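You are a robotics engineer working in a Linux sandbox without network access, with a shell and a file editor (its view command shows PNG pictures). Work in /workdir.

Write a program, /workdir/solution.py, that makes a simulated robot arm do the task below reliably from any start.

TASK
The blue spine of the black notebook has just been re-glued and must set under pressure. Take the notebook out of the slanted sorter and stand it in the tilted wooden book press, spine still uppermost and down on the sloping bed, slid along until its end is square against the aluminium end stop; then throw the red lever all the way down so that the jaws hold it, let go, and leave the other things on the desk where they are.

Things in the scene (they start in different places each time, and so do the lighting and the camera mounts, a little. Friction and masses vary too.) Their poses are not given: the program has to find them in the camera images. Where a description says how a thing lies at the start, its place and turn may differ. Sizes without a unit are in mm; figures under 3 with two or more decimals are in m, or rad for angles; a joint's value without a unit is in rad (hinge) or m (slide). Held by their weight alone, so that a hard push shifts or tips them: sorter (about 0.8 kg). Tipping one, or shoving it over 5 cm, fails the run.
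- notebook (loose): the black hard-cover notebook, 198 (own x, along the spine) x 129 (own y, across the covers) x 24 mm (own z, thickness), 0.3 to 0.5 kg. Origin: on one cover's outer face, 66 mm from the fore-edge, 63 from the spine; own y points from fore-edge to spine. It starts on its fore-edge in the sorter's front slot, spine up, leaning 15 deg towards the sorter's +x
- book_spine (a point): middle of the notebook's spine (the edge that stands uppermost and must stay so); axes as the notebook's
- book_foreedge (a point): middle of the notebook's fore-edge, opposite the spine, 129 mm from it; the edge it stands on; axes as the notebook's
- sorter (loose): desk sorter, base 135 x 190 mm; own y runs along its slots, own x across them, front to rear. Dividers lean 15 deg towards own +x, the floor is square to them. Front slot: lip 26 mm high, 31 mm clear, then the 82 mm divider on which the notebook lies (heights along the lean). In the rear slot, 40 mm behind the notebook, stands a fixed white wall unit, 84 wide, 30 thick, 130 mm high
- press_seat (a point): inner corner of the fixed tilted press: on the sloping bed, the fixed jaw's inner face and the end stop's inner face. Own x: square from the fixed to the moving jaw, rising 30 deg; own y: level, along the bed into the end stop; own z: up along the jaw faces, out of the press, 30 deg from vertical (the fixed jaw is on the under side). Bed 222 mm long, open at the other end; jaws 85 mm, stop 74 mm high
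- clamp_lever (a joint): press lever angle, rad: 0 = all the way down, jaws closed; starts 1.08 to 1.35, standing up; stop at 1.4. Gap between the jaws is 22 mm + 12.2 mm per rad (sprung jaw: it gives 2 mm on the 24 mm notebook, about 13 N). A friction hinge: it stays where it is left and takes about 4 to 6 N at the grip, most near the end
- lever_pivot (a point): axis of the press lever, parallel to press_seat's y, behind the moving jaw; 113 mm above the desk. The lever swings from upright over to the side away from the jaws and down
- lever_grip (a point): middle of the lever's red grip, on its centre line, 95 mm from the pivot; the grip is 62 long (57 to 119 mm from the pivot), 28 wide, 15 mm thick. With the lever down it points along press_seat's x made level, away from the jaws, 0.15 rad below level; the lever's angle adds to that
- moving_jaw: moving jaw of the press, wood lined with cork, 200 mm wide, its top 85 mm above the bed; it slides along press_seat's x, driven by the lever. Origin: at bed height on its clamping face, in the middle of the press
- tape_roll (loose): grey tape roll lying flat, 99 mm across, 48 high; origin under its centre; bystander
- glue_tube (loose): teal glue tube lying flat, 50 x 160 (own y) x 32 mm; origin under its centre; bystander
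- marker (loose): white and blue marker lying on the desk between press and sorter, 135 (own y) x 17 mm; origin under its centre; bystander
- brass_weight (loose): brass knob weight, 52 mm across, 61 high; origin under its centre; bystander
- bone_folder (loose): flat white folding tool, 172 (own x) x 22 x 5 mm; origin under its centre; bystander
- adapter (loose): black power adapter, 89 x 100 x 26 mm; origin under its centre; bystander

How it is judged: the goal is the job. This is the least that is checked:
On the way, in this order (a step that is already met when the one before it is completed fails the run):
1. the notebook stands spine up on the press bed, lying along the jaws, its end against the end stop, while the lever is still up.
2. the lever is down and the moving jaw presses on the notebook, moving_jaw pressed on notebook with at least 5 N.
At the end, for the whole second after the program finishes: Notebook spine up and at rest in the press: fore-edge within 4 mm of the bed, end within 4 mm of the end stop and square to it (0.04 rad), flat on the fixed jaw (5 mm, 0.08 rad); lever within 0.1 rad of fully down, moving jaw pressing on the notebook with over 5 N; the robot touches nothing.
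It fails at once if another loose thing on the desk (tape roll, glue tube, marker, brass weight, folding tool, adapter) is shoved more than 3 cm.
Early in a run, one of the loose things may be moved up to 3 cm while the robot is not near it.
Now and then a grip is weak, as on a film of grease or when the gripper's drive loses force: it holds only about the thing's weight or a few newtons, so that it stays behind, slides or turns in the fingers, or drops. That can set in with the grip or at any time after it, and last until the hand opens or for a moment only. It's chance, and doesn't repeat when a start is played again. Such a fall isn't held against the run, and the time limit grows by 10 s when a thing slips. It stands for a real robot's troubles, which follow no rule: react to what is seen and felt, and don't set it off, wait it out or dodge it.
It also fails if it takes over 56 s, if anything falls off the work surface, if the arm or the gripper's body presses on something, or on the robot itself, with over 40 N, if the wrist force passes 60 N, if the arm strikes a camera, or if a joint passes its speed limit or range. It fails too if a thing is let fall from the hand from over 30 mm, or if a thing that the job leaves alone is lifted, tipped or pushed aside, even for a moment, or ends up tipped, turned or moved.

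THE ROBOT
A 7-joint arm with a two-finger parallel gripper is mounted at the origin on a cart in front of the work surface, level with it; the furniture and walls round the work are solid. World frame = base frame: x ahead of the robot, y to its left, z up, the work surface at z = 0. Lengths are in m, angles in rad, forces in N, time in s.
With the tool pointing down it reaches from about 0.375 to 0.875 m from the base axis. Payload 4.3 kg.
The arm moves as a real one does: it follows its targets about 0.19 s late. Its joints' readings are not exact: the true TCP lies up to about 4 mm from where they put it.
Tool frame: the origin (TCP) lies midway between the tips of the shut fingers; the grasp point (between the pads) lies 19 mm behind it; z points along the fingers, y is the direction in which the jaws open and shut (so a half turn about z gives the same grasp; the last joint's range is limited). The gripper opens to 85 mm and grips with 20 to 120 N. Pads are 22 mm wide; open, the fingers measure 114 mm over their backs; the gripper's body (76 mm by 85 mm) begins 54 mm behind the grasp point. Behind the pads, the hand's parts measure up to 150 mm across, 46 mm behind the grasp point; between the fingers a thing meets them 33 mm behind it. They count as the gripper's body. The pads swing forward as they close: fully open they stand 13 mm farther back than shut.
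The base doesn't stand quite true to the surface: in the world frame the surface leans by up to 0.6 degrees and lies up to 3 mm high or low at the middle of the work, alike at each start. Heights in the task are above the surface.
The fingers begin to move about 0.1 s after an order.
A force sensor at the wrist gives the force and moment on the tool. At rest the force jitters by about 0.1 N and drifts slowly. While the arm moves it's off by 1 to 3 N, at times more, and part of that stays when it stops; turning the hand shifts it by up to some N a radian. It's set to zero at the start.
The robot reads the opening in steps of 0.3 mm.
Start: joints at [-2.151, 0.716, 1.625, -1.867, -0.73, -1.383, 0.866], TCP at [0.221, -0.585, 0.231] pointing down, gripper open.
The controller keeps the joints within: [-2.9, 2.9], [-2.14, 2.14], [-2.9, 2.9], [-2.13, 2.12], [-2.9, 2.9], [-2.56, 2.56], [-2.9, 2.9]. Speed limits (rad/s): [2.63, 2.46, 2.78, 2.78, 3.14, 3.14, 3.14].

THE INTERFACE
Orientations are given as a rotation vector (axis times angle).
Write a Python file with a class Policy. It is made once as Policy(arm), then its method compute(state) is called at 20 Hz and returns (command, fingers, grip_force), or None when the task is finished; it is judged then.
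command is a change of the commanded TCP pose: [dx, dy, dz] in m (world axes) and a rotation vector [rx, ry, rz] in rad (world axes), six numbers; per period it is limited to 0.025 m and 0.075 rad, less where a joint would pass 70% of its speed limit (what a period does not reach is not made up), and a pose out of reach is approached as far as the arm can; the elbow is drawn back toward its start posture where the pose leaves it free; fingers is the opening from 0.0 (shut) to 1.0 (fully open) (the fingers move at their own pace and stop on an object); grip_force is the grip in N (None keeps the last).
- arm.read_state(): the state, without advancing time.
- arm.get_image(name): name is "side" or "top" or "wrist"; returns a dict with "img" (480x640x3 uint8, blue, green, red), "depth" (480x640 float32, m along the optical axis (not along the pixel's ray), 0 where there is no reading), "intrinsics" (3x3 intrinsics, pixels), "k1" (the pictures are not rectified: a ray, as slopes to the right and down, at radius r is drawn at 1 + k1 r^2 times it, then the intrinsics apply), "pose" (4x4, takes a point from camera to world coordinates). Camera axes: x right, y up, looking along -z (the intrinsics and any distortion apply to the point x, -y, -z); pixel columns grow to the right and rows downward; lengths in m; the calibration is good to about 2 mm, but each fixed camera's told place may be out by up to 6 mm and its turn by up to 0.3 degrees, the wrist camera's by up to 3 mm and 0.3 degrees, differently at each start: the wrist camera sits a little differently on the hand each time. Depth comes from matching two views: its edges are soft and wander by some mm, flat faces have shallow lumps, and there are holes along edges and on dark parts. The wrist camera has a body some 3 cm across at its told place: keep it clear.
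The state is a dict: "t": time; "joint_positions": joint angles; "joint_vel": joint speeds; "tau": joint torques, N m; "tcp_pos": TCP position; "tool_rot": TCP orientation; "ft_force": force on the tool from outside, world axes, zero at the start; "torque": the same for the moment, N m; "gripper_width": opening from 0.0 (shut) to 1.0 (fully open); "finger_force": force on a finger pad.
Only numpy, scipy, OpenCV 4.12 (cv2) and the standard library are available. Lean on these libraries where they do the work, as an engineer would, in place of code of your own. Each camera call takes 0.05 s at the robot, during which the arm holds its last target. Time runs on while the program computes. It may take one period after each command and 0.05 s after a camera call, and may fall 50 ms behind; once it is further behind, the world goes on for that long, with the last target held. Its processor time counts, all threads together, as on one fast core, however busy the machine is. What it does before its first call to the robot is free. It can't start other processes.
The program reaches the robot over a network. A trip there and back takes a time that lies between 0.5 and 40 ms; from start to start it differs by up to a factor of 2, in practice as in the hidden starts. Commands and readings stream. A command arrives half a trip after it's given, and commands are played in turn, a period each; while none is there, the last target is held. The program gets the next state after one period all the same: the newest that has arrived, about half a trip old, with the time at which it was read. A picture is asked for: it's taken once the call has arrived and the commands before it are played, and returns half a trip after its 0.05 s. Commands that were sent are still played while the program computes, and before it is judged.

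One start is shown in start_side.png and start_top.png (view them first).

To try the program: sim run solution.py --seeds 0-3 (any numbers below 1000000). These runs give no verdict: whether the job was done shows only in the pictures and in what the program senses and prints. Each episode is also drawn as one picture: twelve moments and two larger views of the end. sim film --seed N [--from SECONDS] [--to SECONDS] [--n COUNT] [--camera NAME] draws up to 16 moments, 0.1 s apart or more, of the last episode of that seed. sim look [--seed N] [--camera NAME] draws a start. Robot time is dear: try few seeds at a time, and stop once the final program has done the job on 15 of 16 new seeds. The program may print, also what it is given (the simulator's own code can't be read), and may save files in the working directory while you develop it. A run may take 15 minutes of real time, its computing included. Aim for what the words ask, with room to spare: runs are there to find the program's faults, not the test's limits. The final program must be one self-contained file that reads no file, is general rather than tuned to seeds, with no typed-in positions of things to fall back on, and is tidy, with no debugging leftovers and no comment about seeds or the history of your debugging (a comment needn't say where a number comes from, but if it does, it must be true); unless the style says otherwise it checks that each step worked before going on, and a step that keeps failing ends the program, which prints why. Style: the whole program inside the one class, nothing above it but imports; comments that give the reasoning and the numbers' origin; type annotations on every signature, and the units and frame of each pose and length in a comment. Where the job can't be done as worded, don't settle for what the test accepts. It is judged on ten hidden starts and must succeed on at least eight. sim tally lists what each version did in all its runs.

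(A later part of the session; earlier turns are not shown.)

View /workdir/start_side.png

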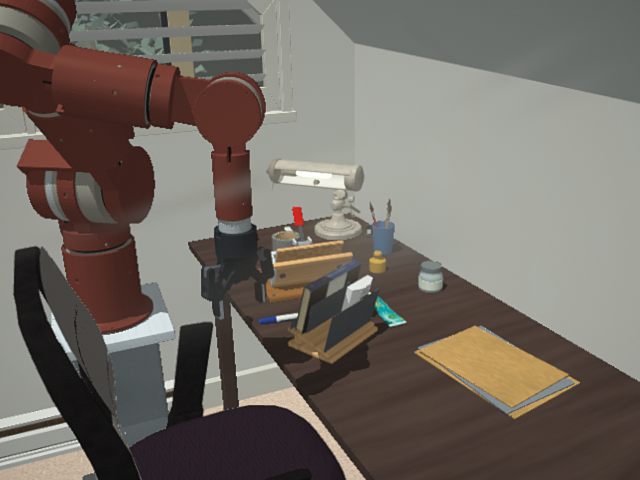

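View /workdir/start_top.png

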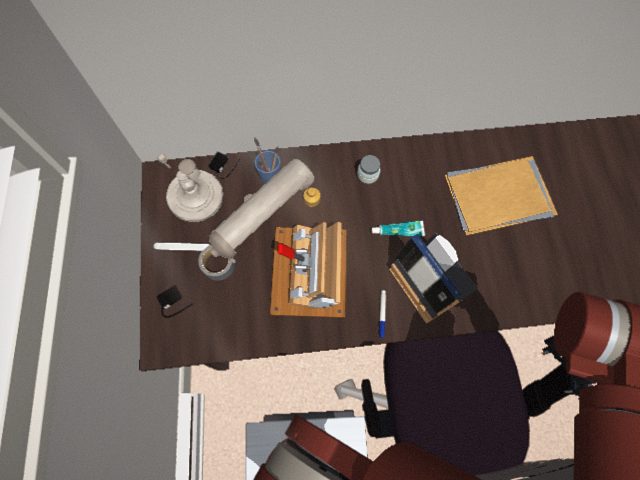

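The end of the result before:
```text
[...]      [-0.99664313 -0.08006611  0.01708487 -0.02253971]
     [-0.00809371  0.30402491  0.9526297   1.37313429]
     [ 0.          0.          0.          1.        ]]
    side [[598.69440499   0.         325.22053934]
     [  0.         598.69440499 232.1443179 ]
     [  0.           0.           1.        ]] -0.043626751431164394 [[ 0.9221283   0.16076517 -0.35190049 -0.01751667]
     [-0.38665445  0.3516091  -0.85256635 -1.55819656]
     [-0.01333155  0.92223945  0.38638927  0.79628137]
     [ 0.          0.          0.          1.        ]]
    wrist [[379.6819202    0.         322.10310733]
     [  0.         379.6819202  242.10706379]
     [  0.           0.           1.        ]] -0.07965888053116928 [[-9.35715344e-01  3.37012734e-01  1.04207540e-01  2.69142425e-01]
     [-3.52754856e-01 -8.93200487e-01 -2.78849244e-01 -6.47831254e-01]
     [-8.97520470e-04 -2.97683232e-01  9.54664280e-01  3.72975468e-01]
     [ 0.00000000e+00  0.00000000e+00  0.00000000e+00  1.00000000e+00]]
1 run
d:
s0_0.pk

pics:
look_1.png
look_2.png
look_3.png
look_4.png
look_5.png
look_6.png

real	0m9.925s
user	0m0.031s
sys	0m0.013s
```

```bash
cd /workdir; cat > ut.py <<'E'
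import numpy as np, cv2, pickle
from scipy.spatial.transform import Rotation as Ro
np.set_printoptions(precision=4,suppress=True,linewidth=150)
def cloud(im):
    K=im['intrinsics'];v,u=np.mgrid[0:480,0:640]
    xd=(u-K[0,2])/K[0,0];yd=(v-K[1,2])/K[1,1]
    x,y=xd.copy(),yd.copy()
    for _ in range(6):
        f=1+im['k1']*(x*x+y*y);x=xd/f;y=yd/f
    d=im['depth'];P=np.stack([x*d,-y*d,-d],-1)
    W=P@im['pose'][:3,:3].T+im['pose'][:3,3]
    W[d==0]=np.nan
    return W
def proj(im,W):
    P=(np.atleast_2d(W)-im['pose'][:3,3])@im['pose'][:3,:3]
    x=P[:,0]/-P[:,2];y=-P[:,1]/-P[:,2];f=1+im['k1']*(x*x+y*y);K=im['intrinsics']
    return np.stack([K[0,0]*x*f+K[0,2],K[1,1]*y*f+K[1,2]],-1)
def col(z,lo,hi):
    c=cv2.applyColorMap((np.clip((np.nan_to_num(z)-lo)/(hi-lo),0,1)*255).astype(np.uint8),cv2.COLORMAP_TURBO);c[np.isnan(z)]=0;return c
def scatter(P,C,a,b,ra,rb,s=3000,grid=0.01,r=0):
    w=int((ra[1]-ra[0])*s);h=int((rb[1]-rb[0])*s);I=np.full((h,w,3),(90,60,90),np.uint8)
    for g in np.arange(np.ceil(ra[0]/grid),ra[1]/grid):
        x=int((g*grid-ra[0])*s);cv2.line(I,(x,0),(x,h),(130,130,130) if g%5==0 else (100,80,100),1)
        if g%5==0:cv2.putText(I,'%d'%round(g*grid*1000),(x,h-4),0,.4,(255,255,255))
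    for g in np.arange(np.ceil(rb[0]/grid),rb[1]/grid):
        y=int((rb[1]-g*grid)*s);cv2.line(I,(0,y),(w,y),(130,130,130) if g%5==0 else (100,80,100),1)
        if g%5==0:cv2.putText(I,'%d'%round(g*grid*1000),(2,y),0,.4,(255,255,255))
    ok=np.isfinite(P).all(1);P=P[ok];C=C[ok]
    o=np.argsort(P[:,3-a-b]);P=P[o];C=C[o]
    x=((P[:,a]-ra[0])*s).astype(int);y=((rb[1]-P[:,b])*s).astype(int)
    for dx in range(r+1):
      for dy in range(r+1):
        k=(x>=0)&(x+dx<w)&(y>=0)&(y+dy<h);I[y[k]+dy,x[k]+dx]=C[k]
    return I
E
python3 -c "
from ut import *
d=pickle.load(open('d/s0_0.pk','rb'))
R=Ro.from_rotvec(d['st']['tool_rot']).as_matrix();print(R)
print(R.T@d['wrist']['pose'][:3,:3],R.T@(d['wrist']['pose'][:3,3]-d['st']['tcp_pos']))
W=cloud(d['top']);S=cloud(d['side'])
a=cv2.resize(d['top']['img'][110:370,150:550],None,fx=3,fy=3,interpolation=cv2.INTER_CUBIC);b=cv2.resize(col(W[...,2],-0.02,0.35)[110:370,150:550],None,fx=3,fy=3,interpolation=0)
cv2.imwrite('m.png',np.vstack([a,b]))
P=np.vstack([W.reshape(-1,3),S.reshape(-1,3)]);C=col(P[:,2:3],-0.02,0.45).reshape(-1,3)
k=P[:,2]<0.6
cv2.imwrite('m2.png',scatter(P[k],C[k],0,1,(0,1.1),(-.8,.6),900,0.02,1))
"
```

View /workdir/m.png

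View /workdir/m2.png

```text
[[ 0.353  -0.9356  0.    ]
 [-0.9356 -0.353   0.0008]
 [-0.0007 -0.0003 -1.    ]]
[[-0.0003  0.9549  0.297 ]
 [ 1.      0.0001  0.0007]
 [ 0.0006  0.297  -0.9549]] [ 0.0762 -0.0232 -0.1421]
```

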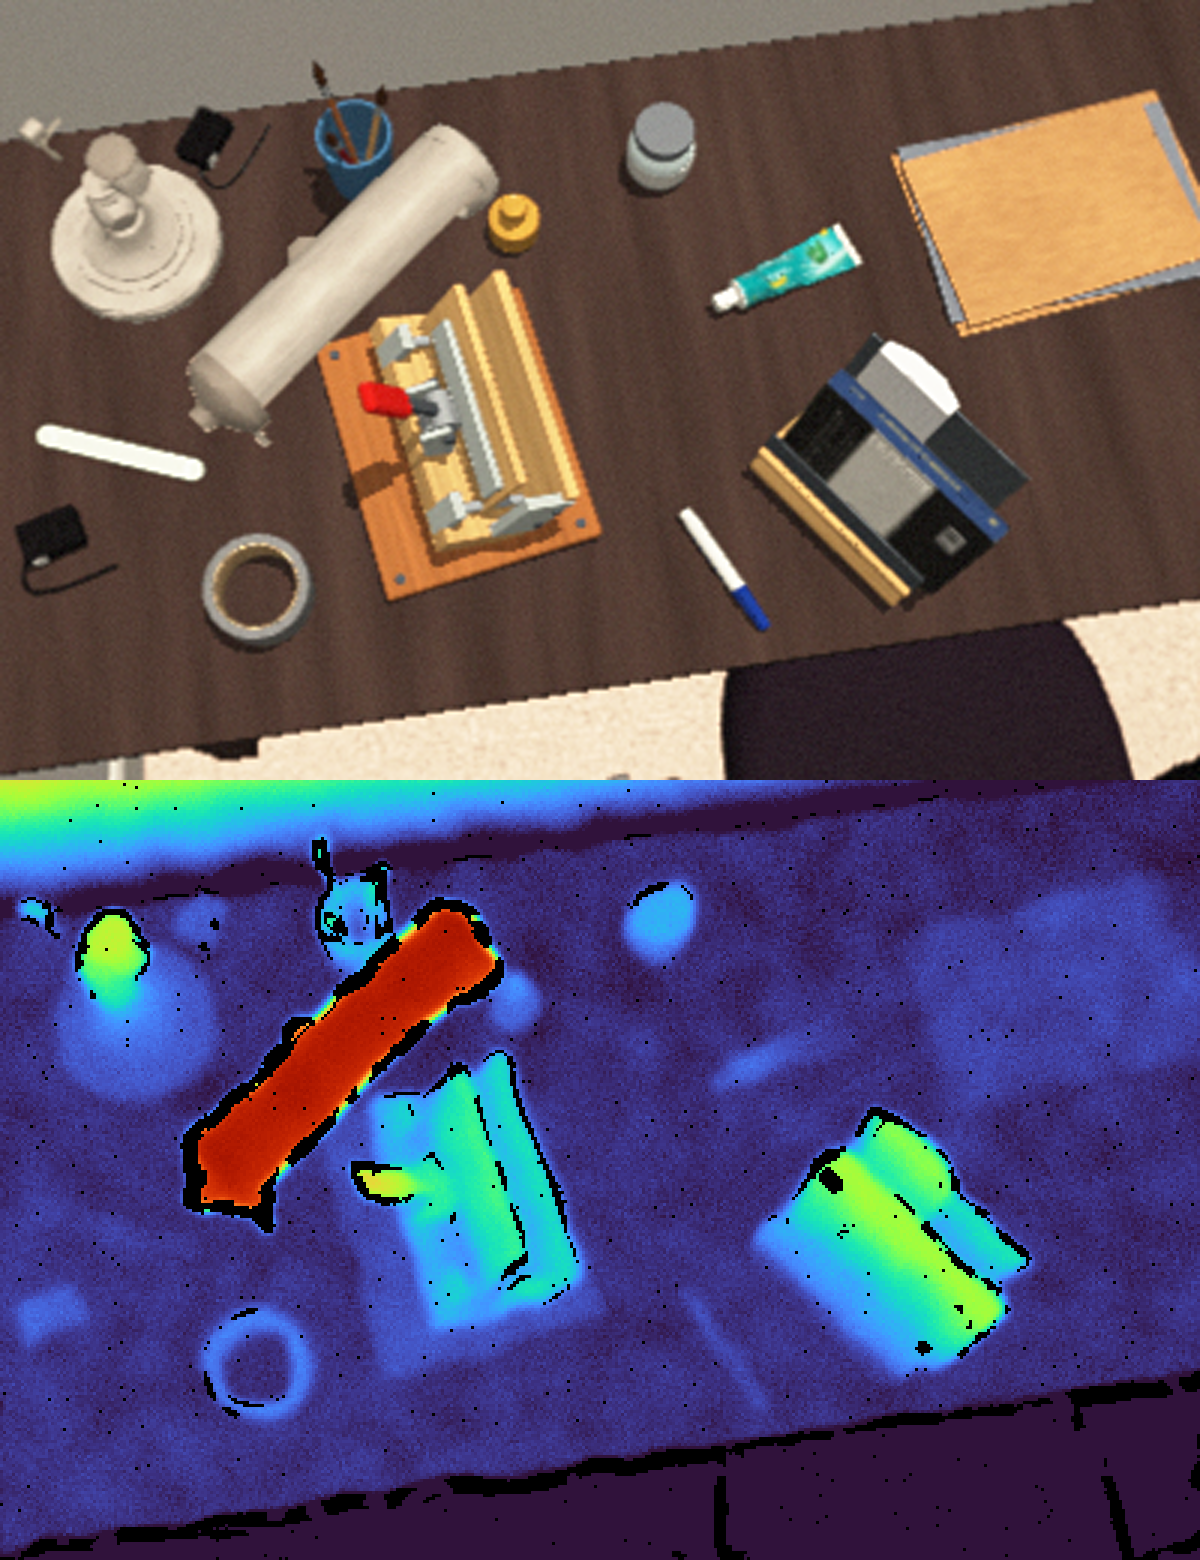

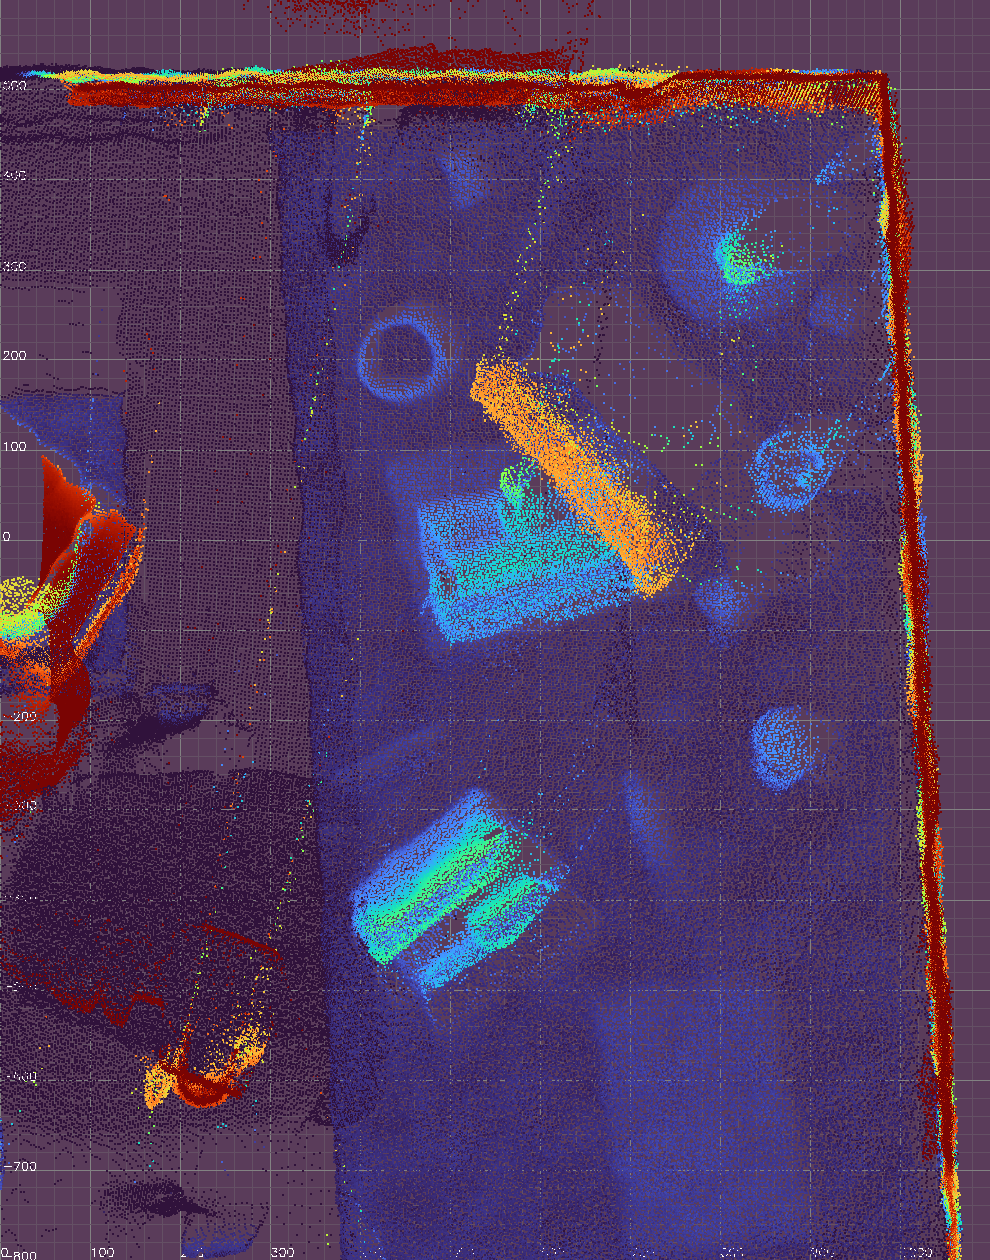

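```bash
cd /workdir; cat > probe1.py <<'E'
import numpy as np, pickle, time, os
from scipy.spatial.transform import Rotation as Ro
def frame(yaw,tilt):
    # tool x level at yaw; tool tilted so that its back leans to the right of x
    return Ro.from_euler('z',yaw,degrees=True)*Ro.from_euler('x',180+tilt,degrees=True)
class Policy:
    def __init__(s, arm): s.arm=arm; s.g=s.run(); s.log=[]; s.ims=[]; s.f=1.0
    def compute(s, st):
        s.st=st
        c=next(s.g,None)
        s.log.append((st,c))
        if c is None:
            pickle.dump((s.log,s.ims),open('/workdir/d/p1.pk','wb')); return None
        return c,s.f,40
    def move(s,p,R,v=0.25,w=0.8):
        p0=s.st['tcp_pos'];R0=Ro.from_rotvec(s.st['tool_rot'])
        dp=np.array(p)-p0;dr=(R*R0.inv()).as_rotvec()
        n=int(max(np.linalg.norm(dp)/v,np.linalg.norm(dr)/w,0.4)*20)+1
        u=np.linspace(0,1,n+1);u=u*u*(3-2*u)
        for d in np.diff(u): yield np.r_[dp*d,dr*d]
        for _ in range(14): yield np.zeros(6)
        print(round(s.st['t'],2),'err',(s.st['tcp_pos']-p).round(4),(R*Ro.from_rotvec(s.st['tool_rot']).inv()).as_rotvec().round(3),s.st['joint_positions'].round(2),s.st['ft_force'].round(1))
    def snap(s,*n):
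        for k in n: s.ims.append((k,s.arm.get_image(k),s.st))
    def run(s):
        s.snap('top','side')
        yield from s.move([0.42,-0.50,0.33],frame(0,5))
        R=frame(40,15);z=R.as_matrix()[:,2]
        c=np.array([0.495,-0.395,0.18])
        yield from s.move(c-0.13*z,R); s.snap('wrist')
        s.f=0.6
        yield from s.move(c-0.06*z,R); s.snap('wrist','side')
        s.f=1
        R=frame(40,-5);z=R.as_matrix()[:,2]
        yield from s.move(c-0.12*z,R); s.snap('wrist')
        c=np.array([0.57,-0.07,0.11])
        R=frame(14,30);z=R.as_matrix()[:,2]
        yield from s.move(c-0.2*z,R); s.snap('wrist')
        yield from s.move(c-0.1*z,R); s.snap('wrist','side','top')
        R=frame(14,15);z=R.as_matrix()[:,2]
        yield from s.move(c-0.1*z+[-0.03,0,0],R); s.snap('wrist')
        R=frame(-45,25);z=R.as_matrix()[:,2]
        yield from s.move([0.5,-0.05,0.25],R); s.snap('wrist','side')
        R=frame(-90,0);z=R.as_matrix()[:,2]
        yield from s.move([0.45,-0.03,0.27],R); s.snap('wrist','side')
E
time sim run probe1.py --seeds 1; ls pics; python3 -c "
from ut import *
log,ims=pickle.load(open('d/p1.pk','rb'))
w=[i[1] for i in ims if i[0]=='wrist']
t=[np.hstack([i['img'],col(cloud(i)[...,2],-0.01,0.25)]) for i in w]
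cv2.imwrite('m.png',np.vstack(t[:4]));cv2.imwrite('m2.png',np.vstack(t[4:]))"
```

View /workdir/m.png

View /workdir/m2.png

```text
seed 1: ran (16.37 s)
  peaks (forces smoothed over 0.04 s; joint_speed as a share of its limit): {'wrist_N': 1.65, 'joint_speed': 0.66}
  printed:
    2.38 err [-0.0006 -0.0005  0.0008] [ 0.002 -0.001  0.   ] [-1.78  0.79  1.76 -1.55 -0.69 -1.73 -0.08] [ 0.7  1.9 -0. ]
    3.98 err [-0.0012 -0.0017  0.0001] [-0.    -0.001  0.003] [-1.39  0.93  1.64 -1.26 -0.75 -1.97 -0.65] [ 0.   2.6 -0.1]
    5.19 err [ 0.0015  0.0007 -0.0002] [-0.002  0.002  0.001] [-1.42  0.93  1.56 -1.44 -0.72 -1.79 -0.63] [0.2 2.5 0.6]
    6.48 err [ 0.001   0.002  -0.0029] [-0.007 -0.002 -0.003] [-1.72  0.61  1.78 -1.88 -0.67 -1.39 -0.5 ] [-0.2  2.8 -0.3]
    8.25 err [-0.0004 -0.      0.0032] [ 0.005 -0.002 -0.003] [-1.24  0.87  1.57 -1.44 -0.36 -1.66  0.03] [0.4 1.6 0. ]
    9.47 err [ 0.0004 -0.001   0.0001] [0.002 0.001 0.001] [-1.25  0.94  1.56 -1.67 -0.43 -1.44  0.1 ] [0.6 1.7 0. ]
    10.82 err [-0.0005  0.0004 -0.0022] [-0.007 -0.003  0.002] [-1.29  0.72  1.63 -1.95 -0.47 -1.24  0.27] [ 0.6  2.  -0. ]
    12.94 err [-0.0004 -0.0013  0.0016] [ 0.006 -0.004 -0.001] [-0.93  0.1   0.76 -2.13  0.42 -0.74  0.31] [0.3 0.4 0.3]
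    14.93 err [ 0.      0.0014 -0.0005] [-0.002  0.    -0.001] [-0.58  0.09  0.72 -2.06 -0.07 -1.01  1.75] [-0.4 -0.1  0. ]
seed 1 drawn, picture: /workdir/pics/film_2_1.png
1 run
film_2_1.png
look_1.png
look_2.png
look_3.png
look_4.png
look_5.png
look_6.png

real	0m39.499s
user	0m0.031s
sys	0m0.012s
```

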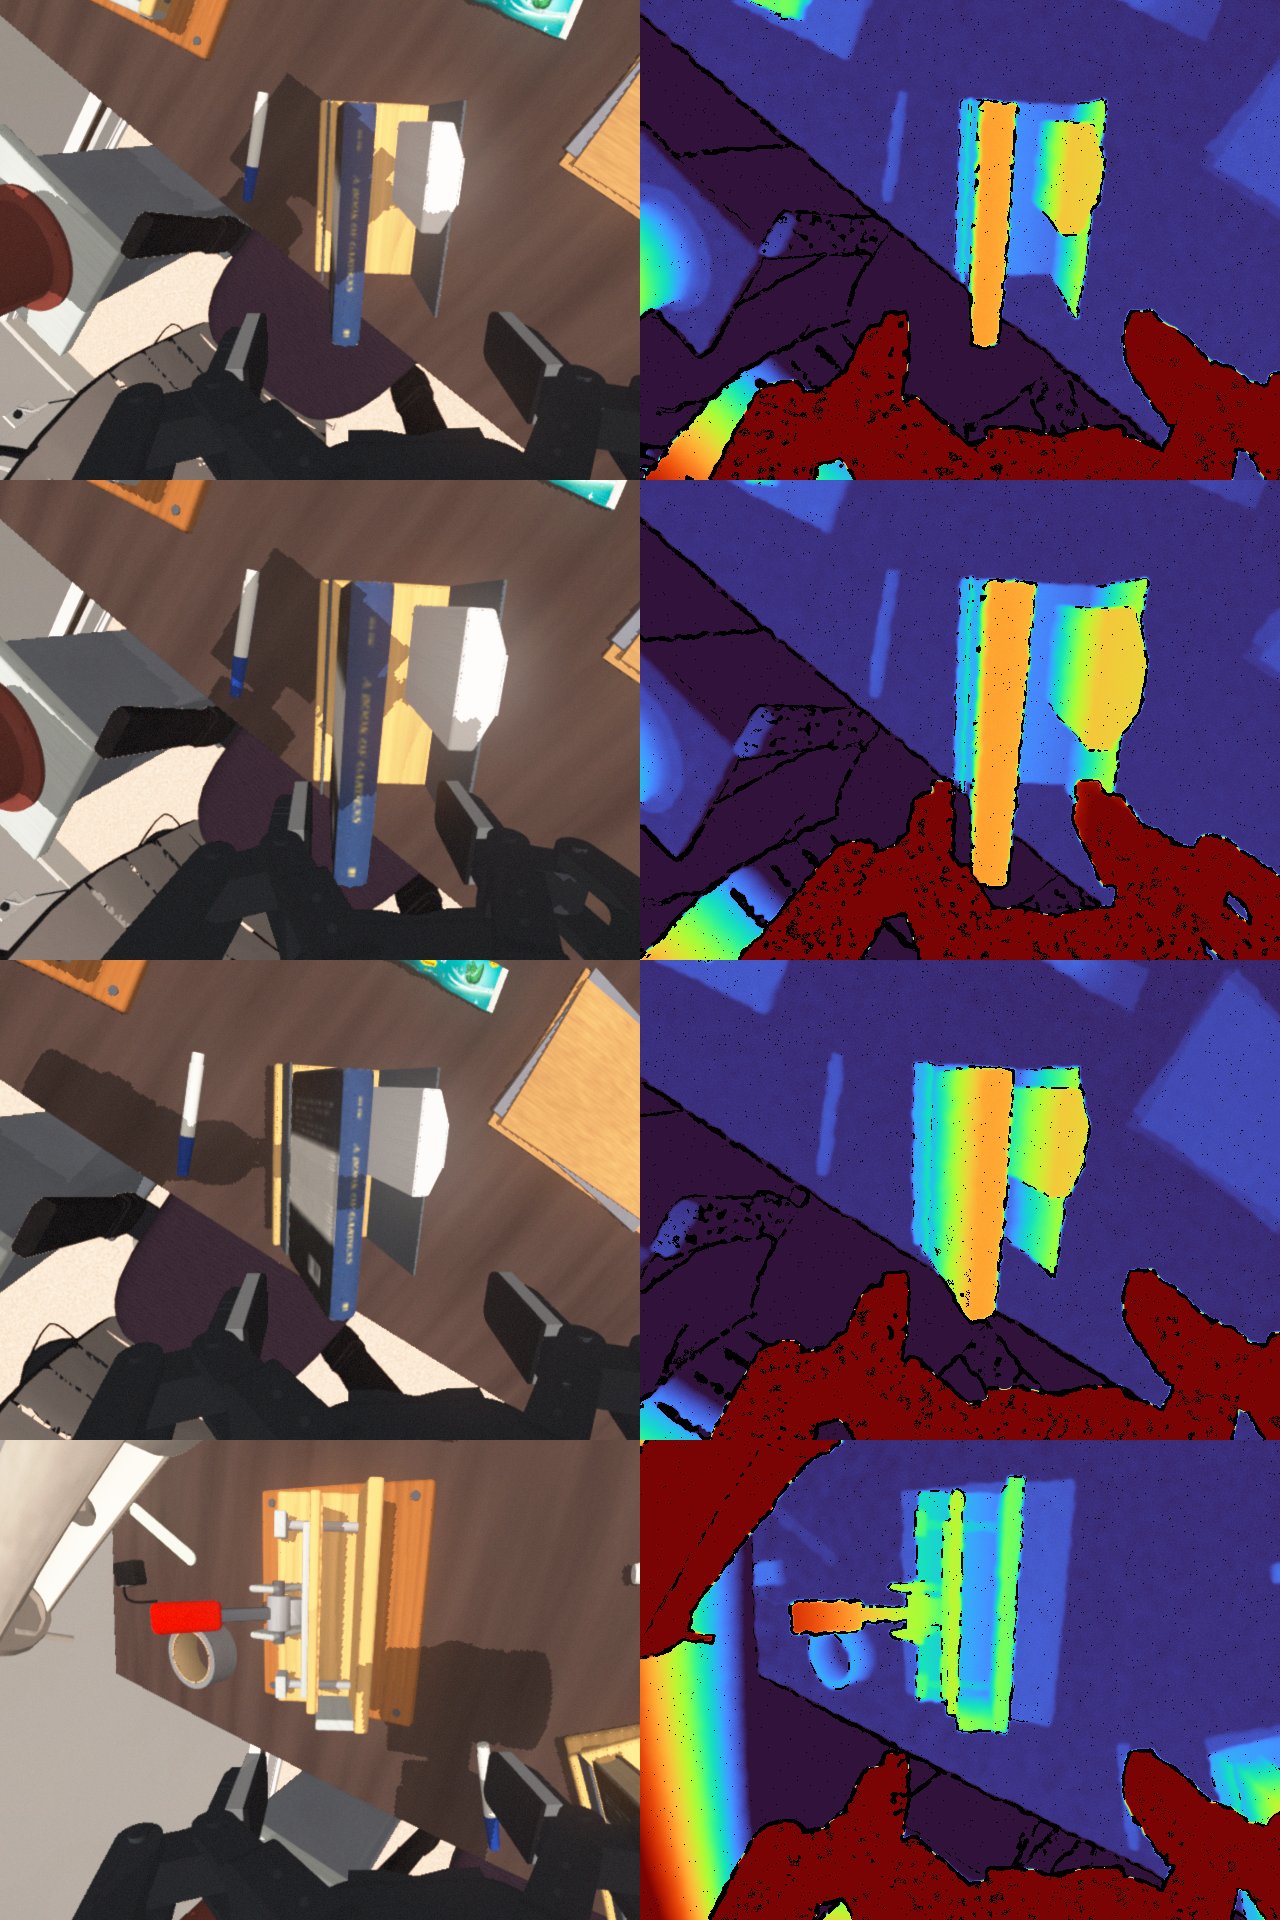

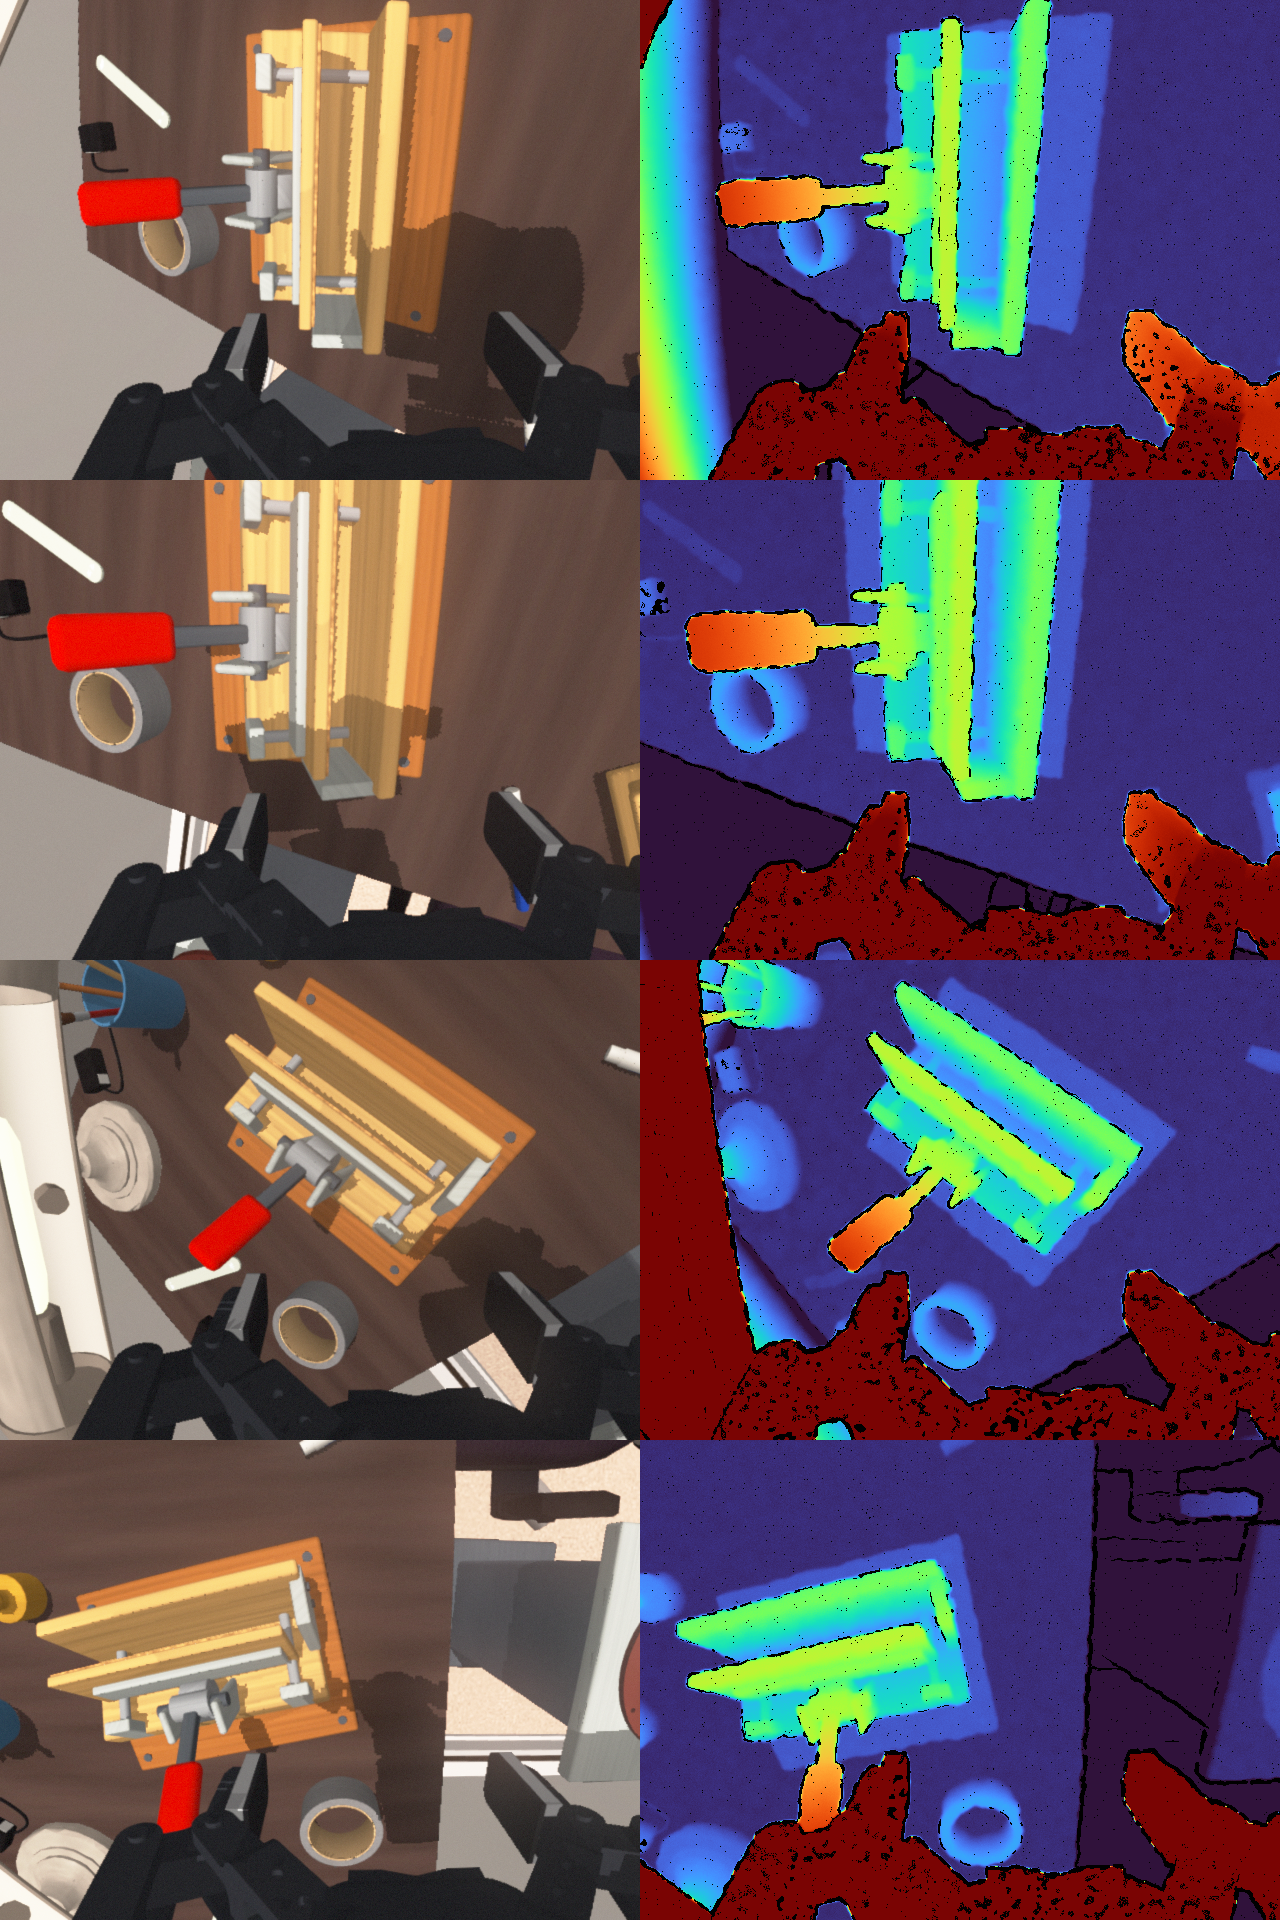

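```bash
cd /workdir; cat > a1.py <<'E'
from ut import *
from scipy.optimize import least_squares
log,ims=pickle.load(open('d/p1.pk','rb'))
w=[i[1] for i in ims if i[0]=='wrist']
def pf(yaw): # press axes, yaw = heading of -y_p
    c,s=np.cos(yaw),np.sin(yaw);y=-np.array([c,s,0]);h=np.array([-s,c,0]);x=h*np.cos(np.pi/6)+[0,0,.5];return np.stack([x,y,np.cross(x,y)],1)
# fit fixed jaw inner plane in view 5
for k in (3,4,5,6,7):
    P=cloud(w[k]).reshape(-1,3);P=P[np.isfinite(P).all(1)]
    R=pf(np.radians(17));o=np.array([0.48,-0.06,0.04])
    if k==3:
      Q=(P-o)@R
    d=P[(abs(P[:,2])<0.01)&(np.linalg.norm(P[:,:2]-[.6,-.1],axis=1)<.25)]
    print(k,'desk',np.linalg.lstsq(np.c_[d[:,:2]-[.6,-.1],np.ones(len(d))],d[:,2],rcond=None)[0])
out=[]
for k in (4,5,7):
    P=cloud(w[k]).reshape(-1,3);C=w[k]['img'].reshape(-1,3)
    Q=(P-o)@R
    m=(Q[:,1]>-.25)&(Q[:,1]<.04)&(Q[:,2]<0.16)
    out.append(np.hstack([scatter(Q[m],C[m],0,2,(-.06,.22),(-.1,.14),2600,r=0),scatter(Q[m&(P[:,2]>.03)],C[m&(P[:,2]>.03)],1,0,(-.26,.04),(-.04,.2),2600,r=1)]))
cv2.imwrite('m.png',np.vstack(out))
E
python3 a1.py
cat > kin.py <<'E'
from ut import *
J=[((0,0,.08),(0,0,0)),((.081,.05,.237),(-np.pi/2,np.pi/2,0)),((0,-.14,.1425),(np.pi/2,0,0)),((0,-.042,.26),(-np.pi/2,0,0)),((0,-.125,-.1265),(np.pi/2,0,0)),((0,.031,.275),(-np.pi/2,0,0)),((0,-.11,.1053),(-np.pi/2,-0.17453,np.pi))]
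JT=[]
for p,r in J:
    T=np.eye(4);T[:3,3]=p;T[:3,:3]=Ro.from_euler('xyz',r).as_matrix();JT.append(T)
def links(q):
    T=np.eye(4);o=[]
    for A,a in zip(JT,q):
        Z=np.eye(4);c,s=np.cos(a),np.sin(a);Z[:2,:2]=[[c,-s],[s,c]];T=T@A@Z;o.append(T)
    return o
if __name__=='__main__':
    log,ims=pickle.load(open('d/p1.pk','rb'))
    for st,c in log[::40]:
        T=links(st['joint_positions'])[-1]
        print(T[:3,:3].T@(st['tcp_pos']-T[:3,3]),Ro.from_matrix(T[:3,:3].T@Ro.from_rotvec(st['tool_rot']).as_matrix()).as_rotvec())
E
python3 kin.py
```

View /workdir/m.png

View /workdir/pics/film_2_1.png

```text
3 desk [-0.0065  0.0006  0.0008]
4 desk [-0.0065  0.0019  0.0007]
5 desk [-0.0059  0.001  -0.0002]
6 desk [-0.0039  0.0032 -0.0001]
7 desk [-0.0012  0.0023 -0.0003]
[ 0.6022 -0.4017  0.1028] [-2.5719  1.5491  0.0183]
[0.6745 0.16   0.3707] [-2.8728 -0.8811  0.018 ]
[0.4715 0.2333 0.4892] [-2.4456 -1.6511  0.0247]
[0.4783 0.5873 0.1289] [-1.7337 -2.3192  0.0313]
[ 0.7279 -0.0317  0.2297] [-2.2918 -0.0031  0.0905]
[0.6951 0.0585 0.0241] [-2.4605 -0.1094  0.0759]
[ 0.3285 -0.2398 -0.402 ] [0.197  1.7893 0.1247]
[-0.036  -0.3843 -0.229 ] [1.3837 1.0788 0.1273]
```

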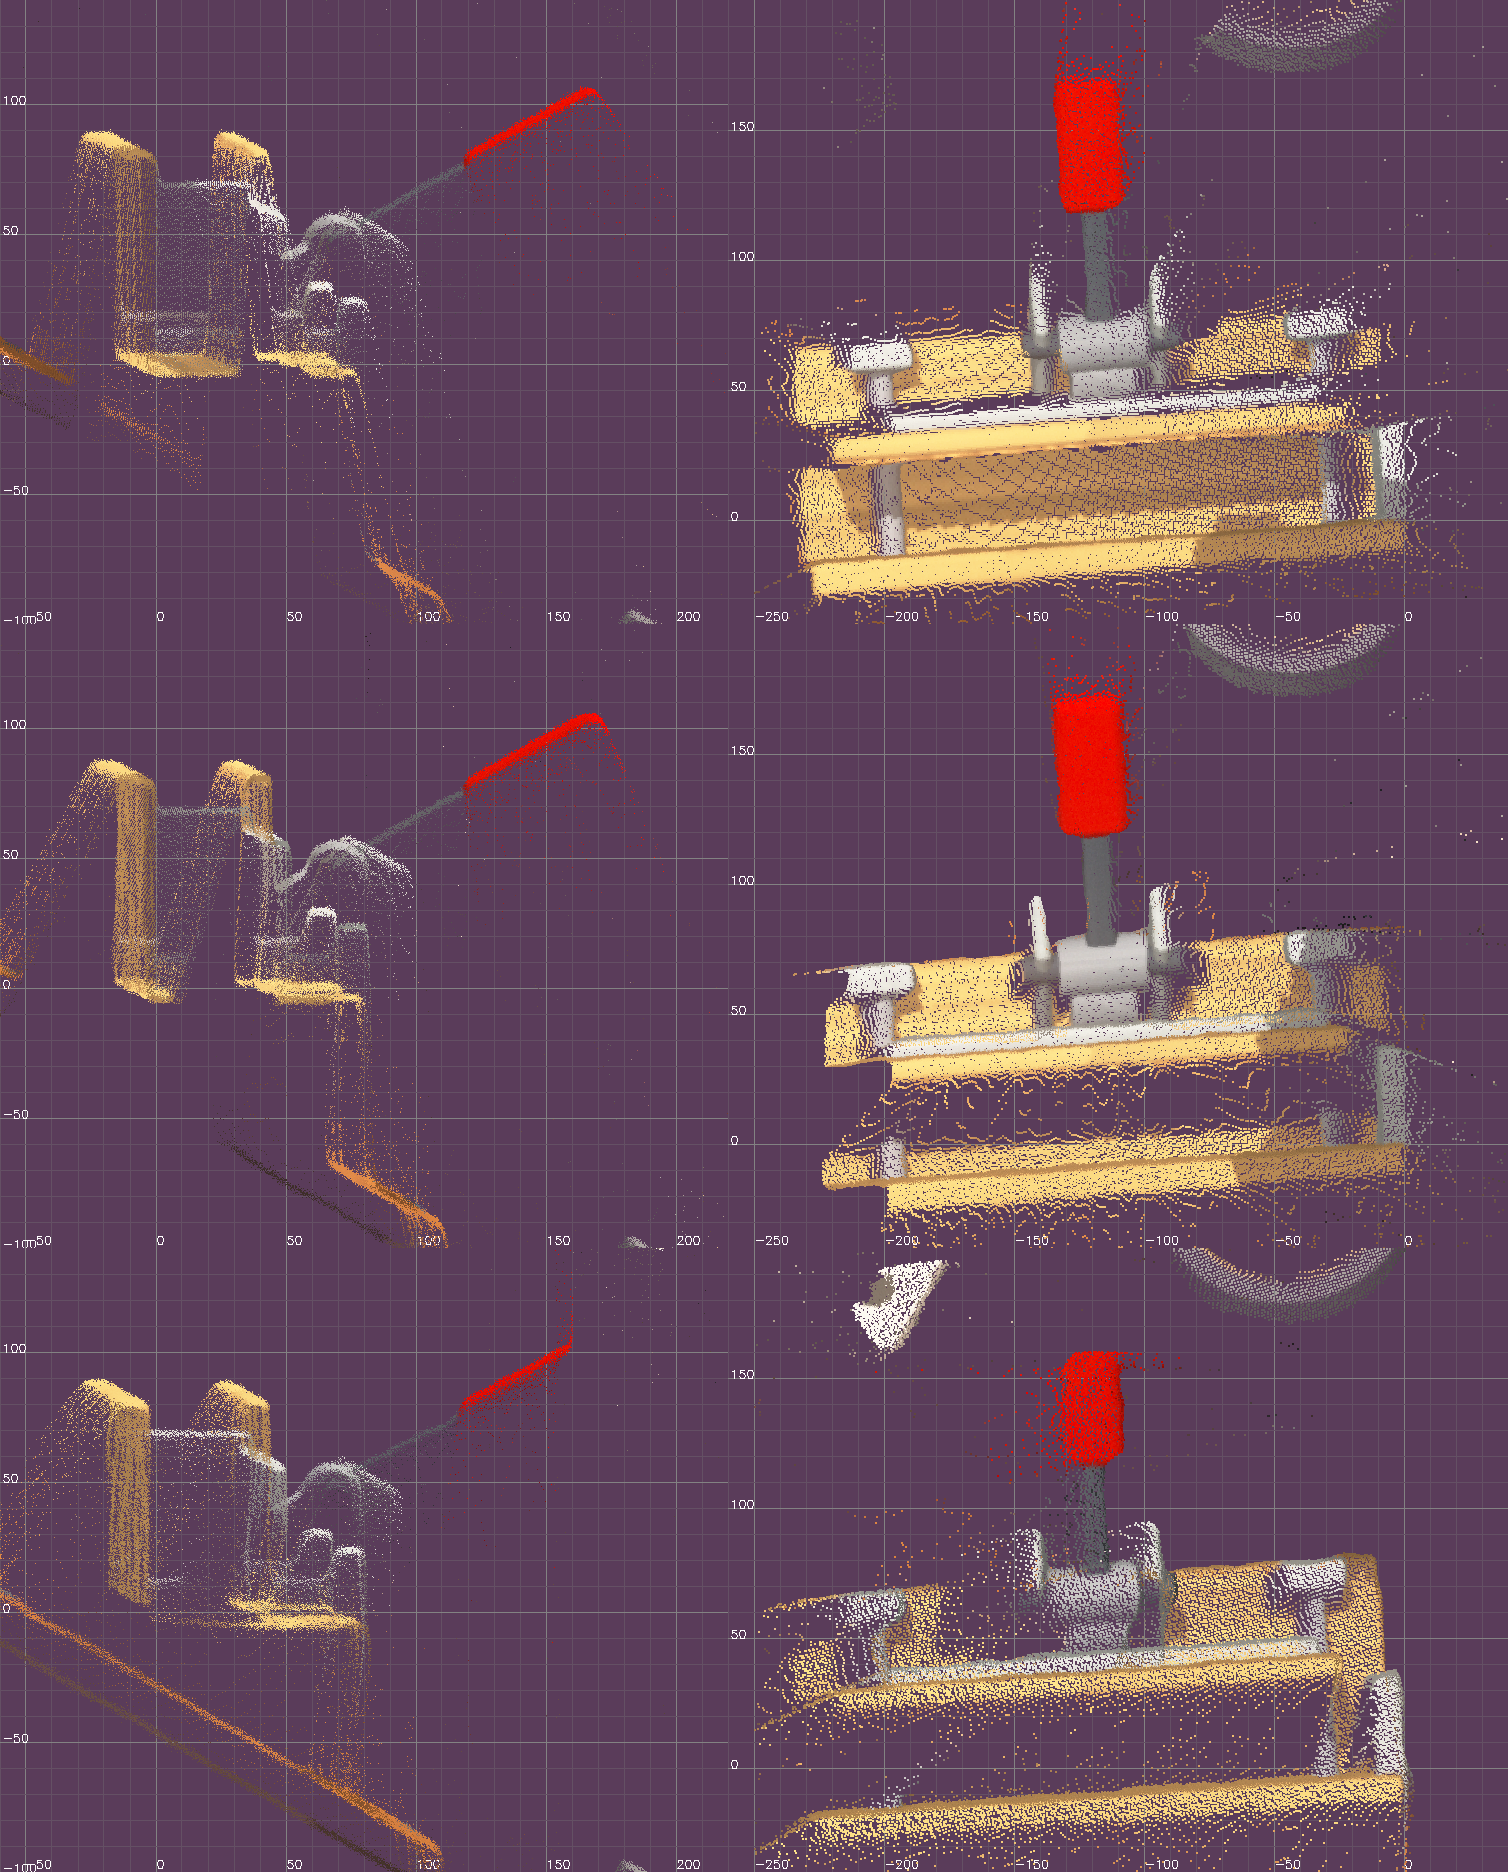

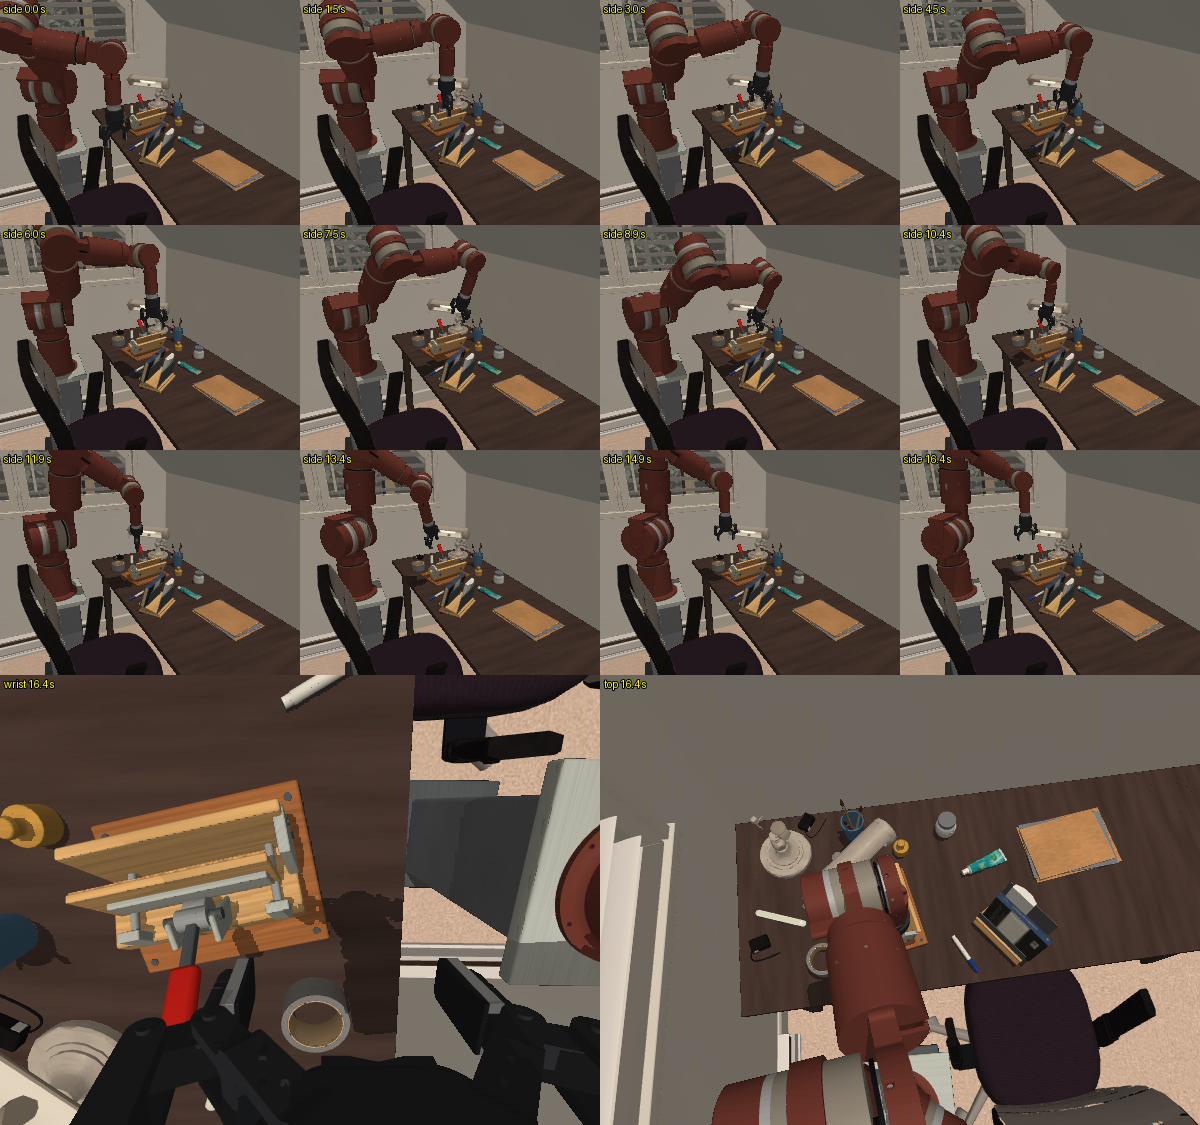

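```bash
cd /workdir; cat > fitk.py <<'E'
from ut import *
import itertools
from scipy.optimize import least_squares
log,ims=pickle.load(open('d/p1.pk','rb'))
S=[s for s,c in log[::4]]
Q=np.array([s['joint_positions'] for s in S]);P=np.array([s['tcp_pos'] for s in S]);R=Ro.from_rotvec([s['tool_rot'] for s in S])
# upright zero: axes z,y,z,y,z,y,z
best=[]
for sg in itertools.product([1,-1],repeat=6):
    sg=(1,)+sg
    r=Ro.identity(len(Q))
    for i,a in enumerate('zyzyzyz'): r=r*Ro.from_euler(a,sg[i]*Q[:,i])
    e=r.inv()*R;best.append((np.mean((e*e.mean().inv()).magnitude()),sg,e.mean().as_rotvec()))
best.sort(key=lambda x:x[0]);print(best[:4])
for b in best[:2]:
  sg=b[1];r=Ro.identity(len(Q));A=[]
  for i,a in enumerate('zyzyzyz'): r=r*Ro.from_euler(a,sg[i]*Q[:,i]);A.append(r.as_matrix())
  A=np.concatenate([np.tile(np.eye(3),(len(Q),1,1))]+A,2).reshape(-1,24)
  idx=[2,3,4,8,10,11,14,16,17,20,23] 
  x=np.linalg.lstsq(A,P.ravel(),rcond=1e-4)[0];print(x.reshape(-1,3),np.abs(A@x-P.ravel()).max())
E
python3 fitk.py
```

```text
[(np.float64(5.843934812788394e-16), (1, 1, 1, -1, 1, -1, 1), array([0.    , 0.    , 3.1415])), (np.float64(0.3214478837331751), (1, -1, 1, 1, 1, 1, 1), array([0.003 , 0.7215, 3.0576])), (np.float64(0.3411592471857429), (1, 1, 1, 1, -1, 1, 1), array([0.0391, 0.1244, 3.1347])), (np.float64(0.49885781392635564), (1, -1, 1, -1, -1, -1, 1), array([ 0.0831, -0.5894, -3.0709]))]
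[[ 0.     -0.      0.1823]
 [ 0.      0.0553  0.1823]
 [-0.      0.0552  0.2461]
 [-0.     -0.045   0.2461]
 [ 0.     -0.045   0.1956]
 [-0.     -0.0346  0.1956]
 [-0.     -0.0346  0.1864]
 [ 0.     -0.      0.1864]] 8.604228440844963e-16
[[ 0.1105 -0.0006  0.0452]
 [ 0.3378  0.1242  0.0452]
 [-0.2347  0.1242 -0.1438]
 [-0.3898  0.0249 -0.1438]
 [ 0.0066  0.0249 -0.0228]
 [ 0.1027 -0.092  -0.0228]
 [-0.4484 -0.092  -0.2157]
 [-0.0464  0.0204 -0.2157]] 0.0708450557637969
```

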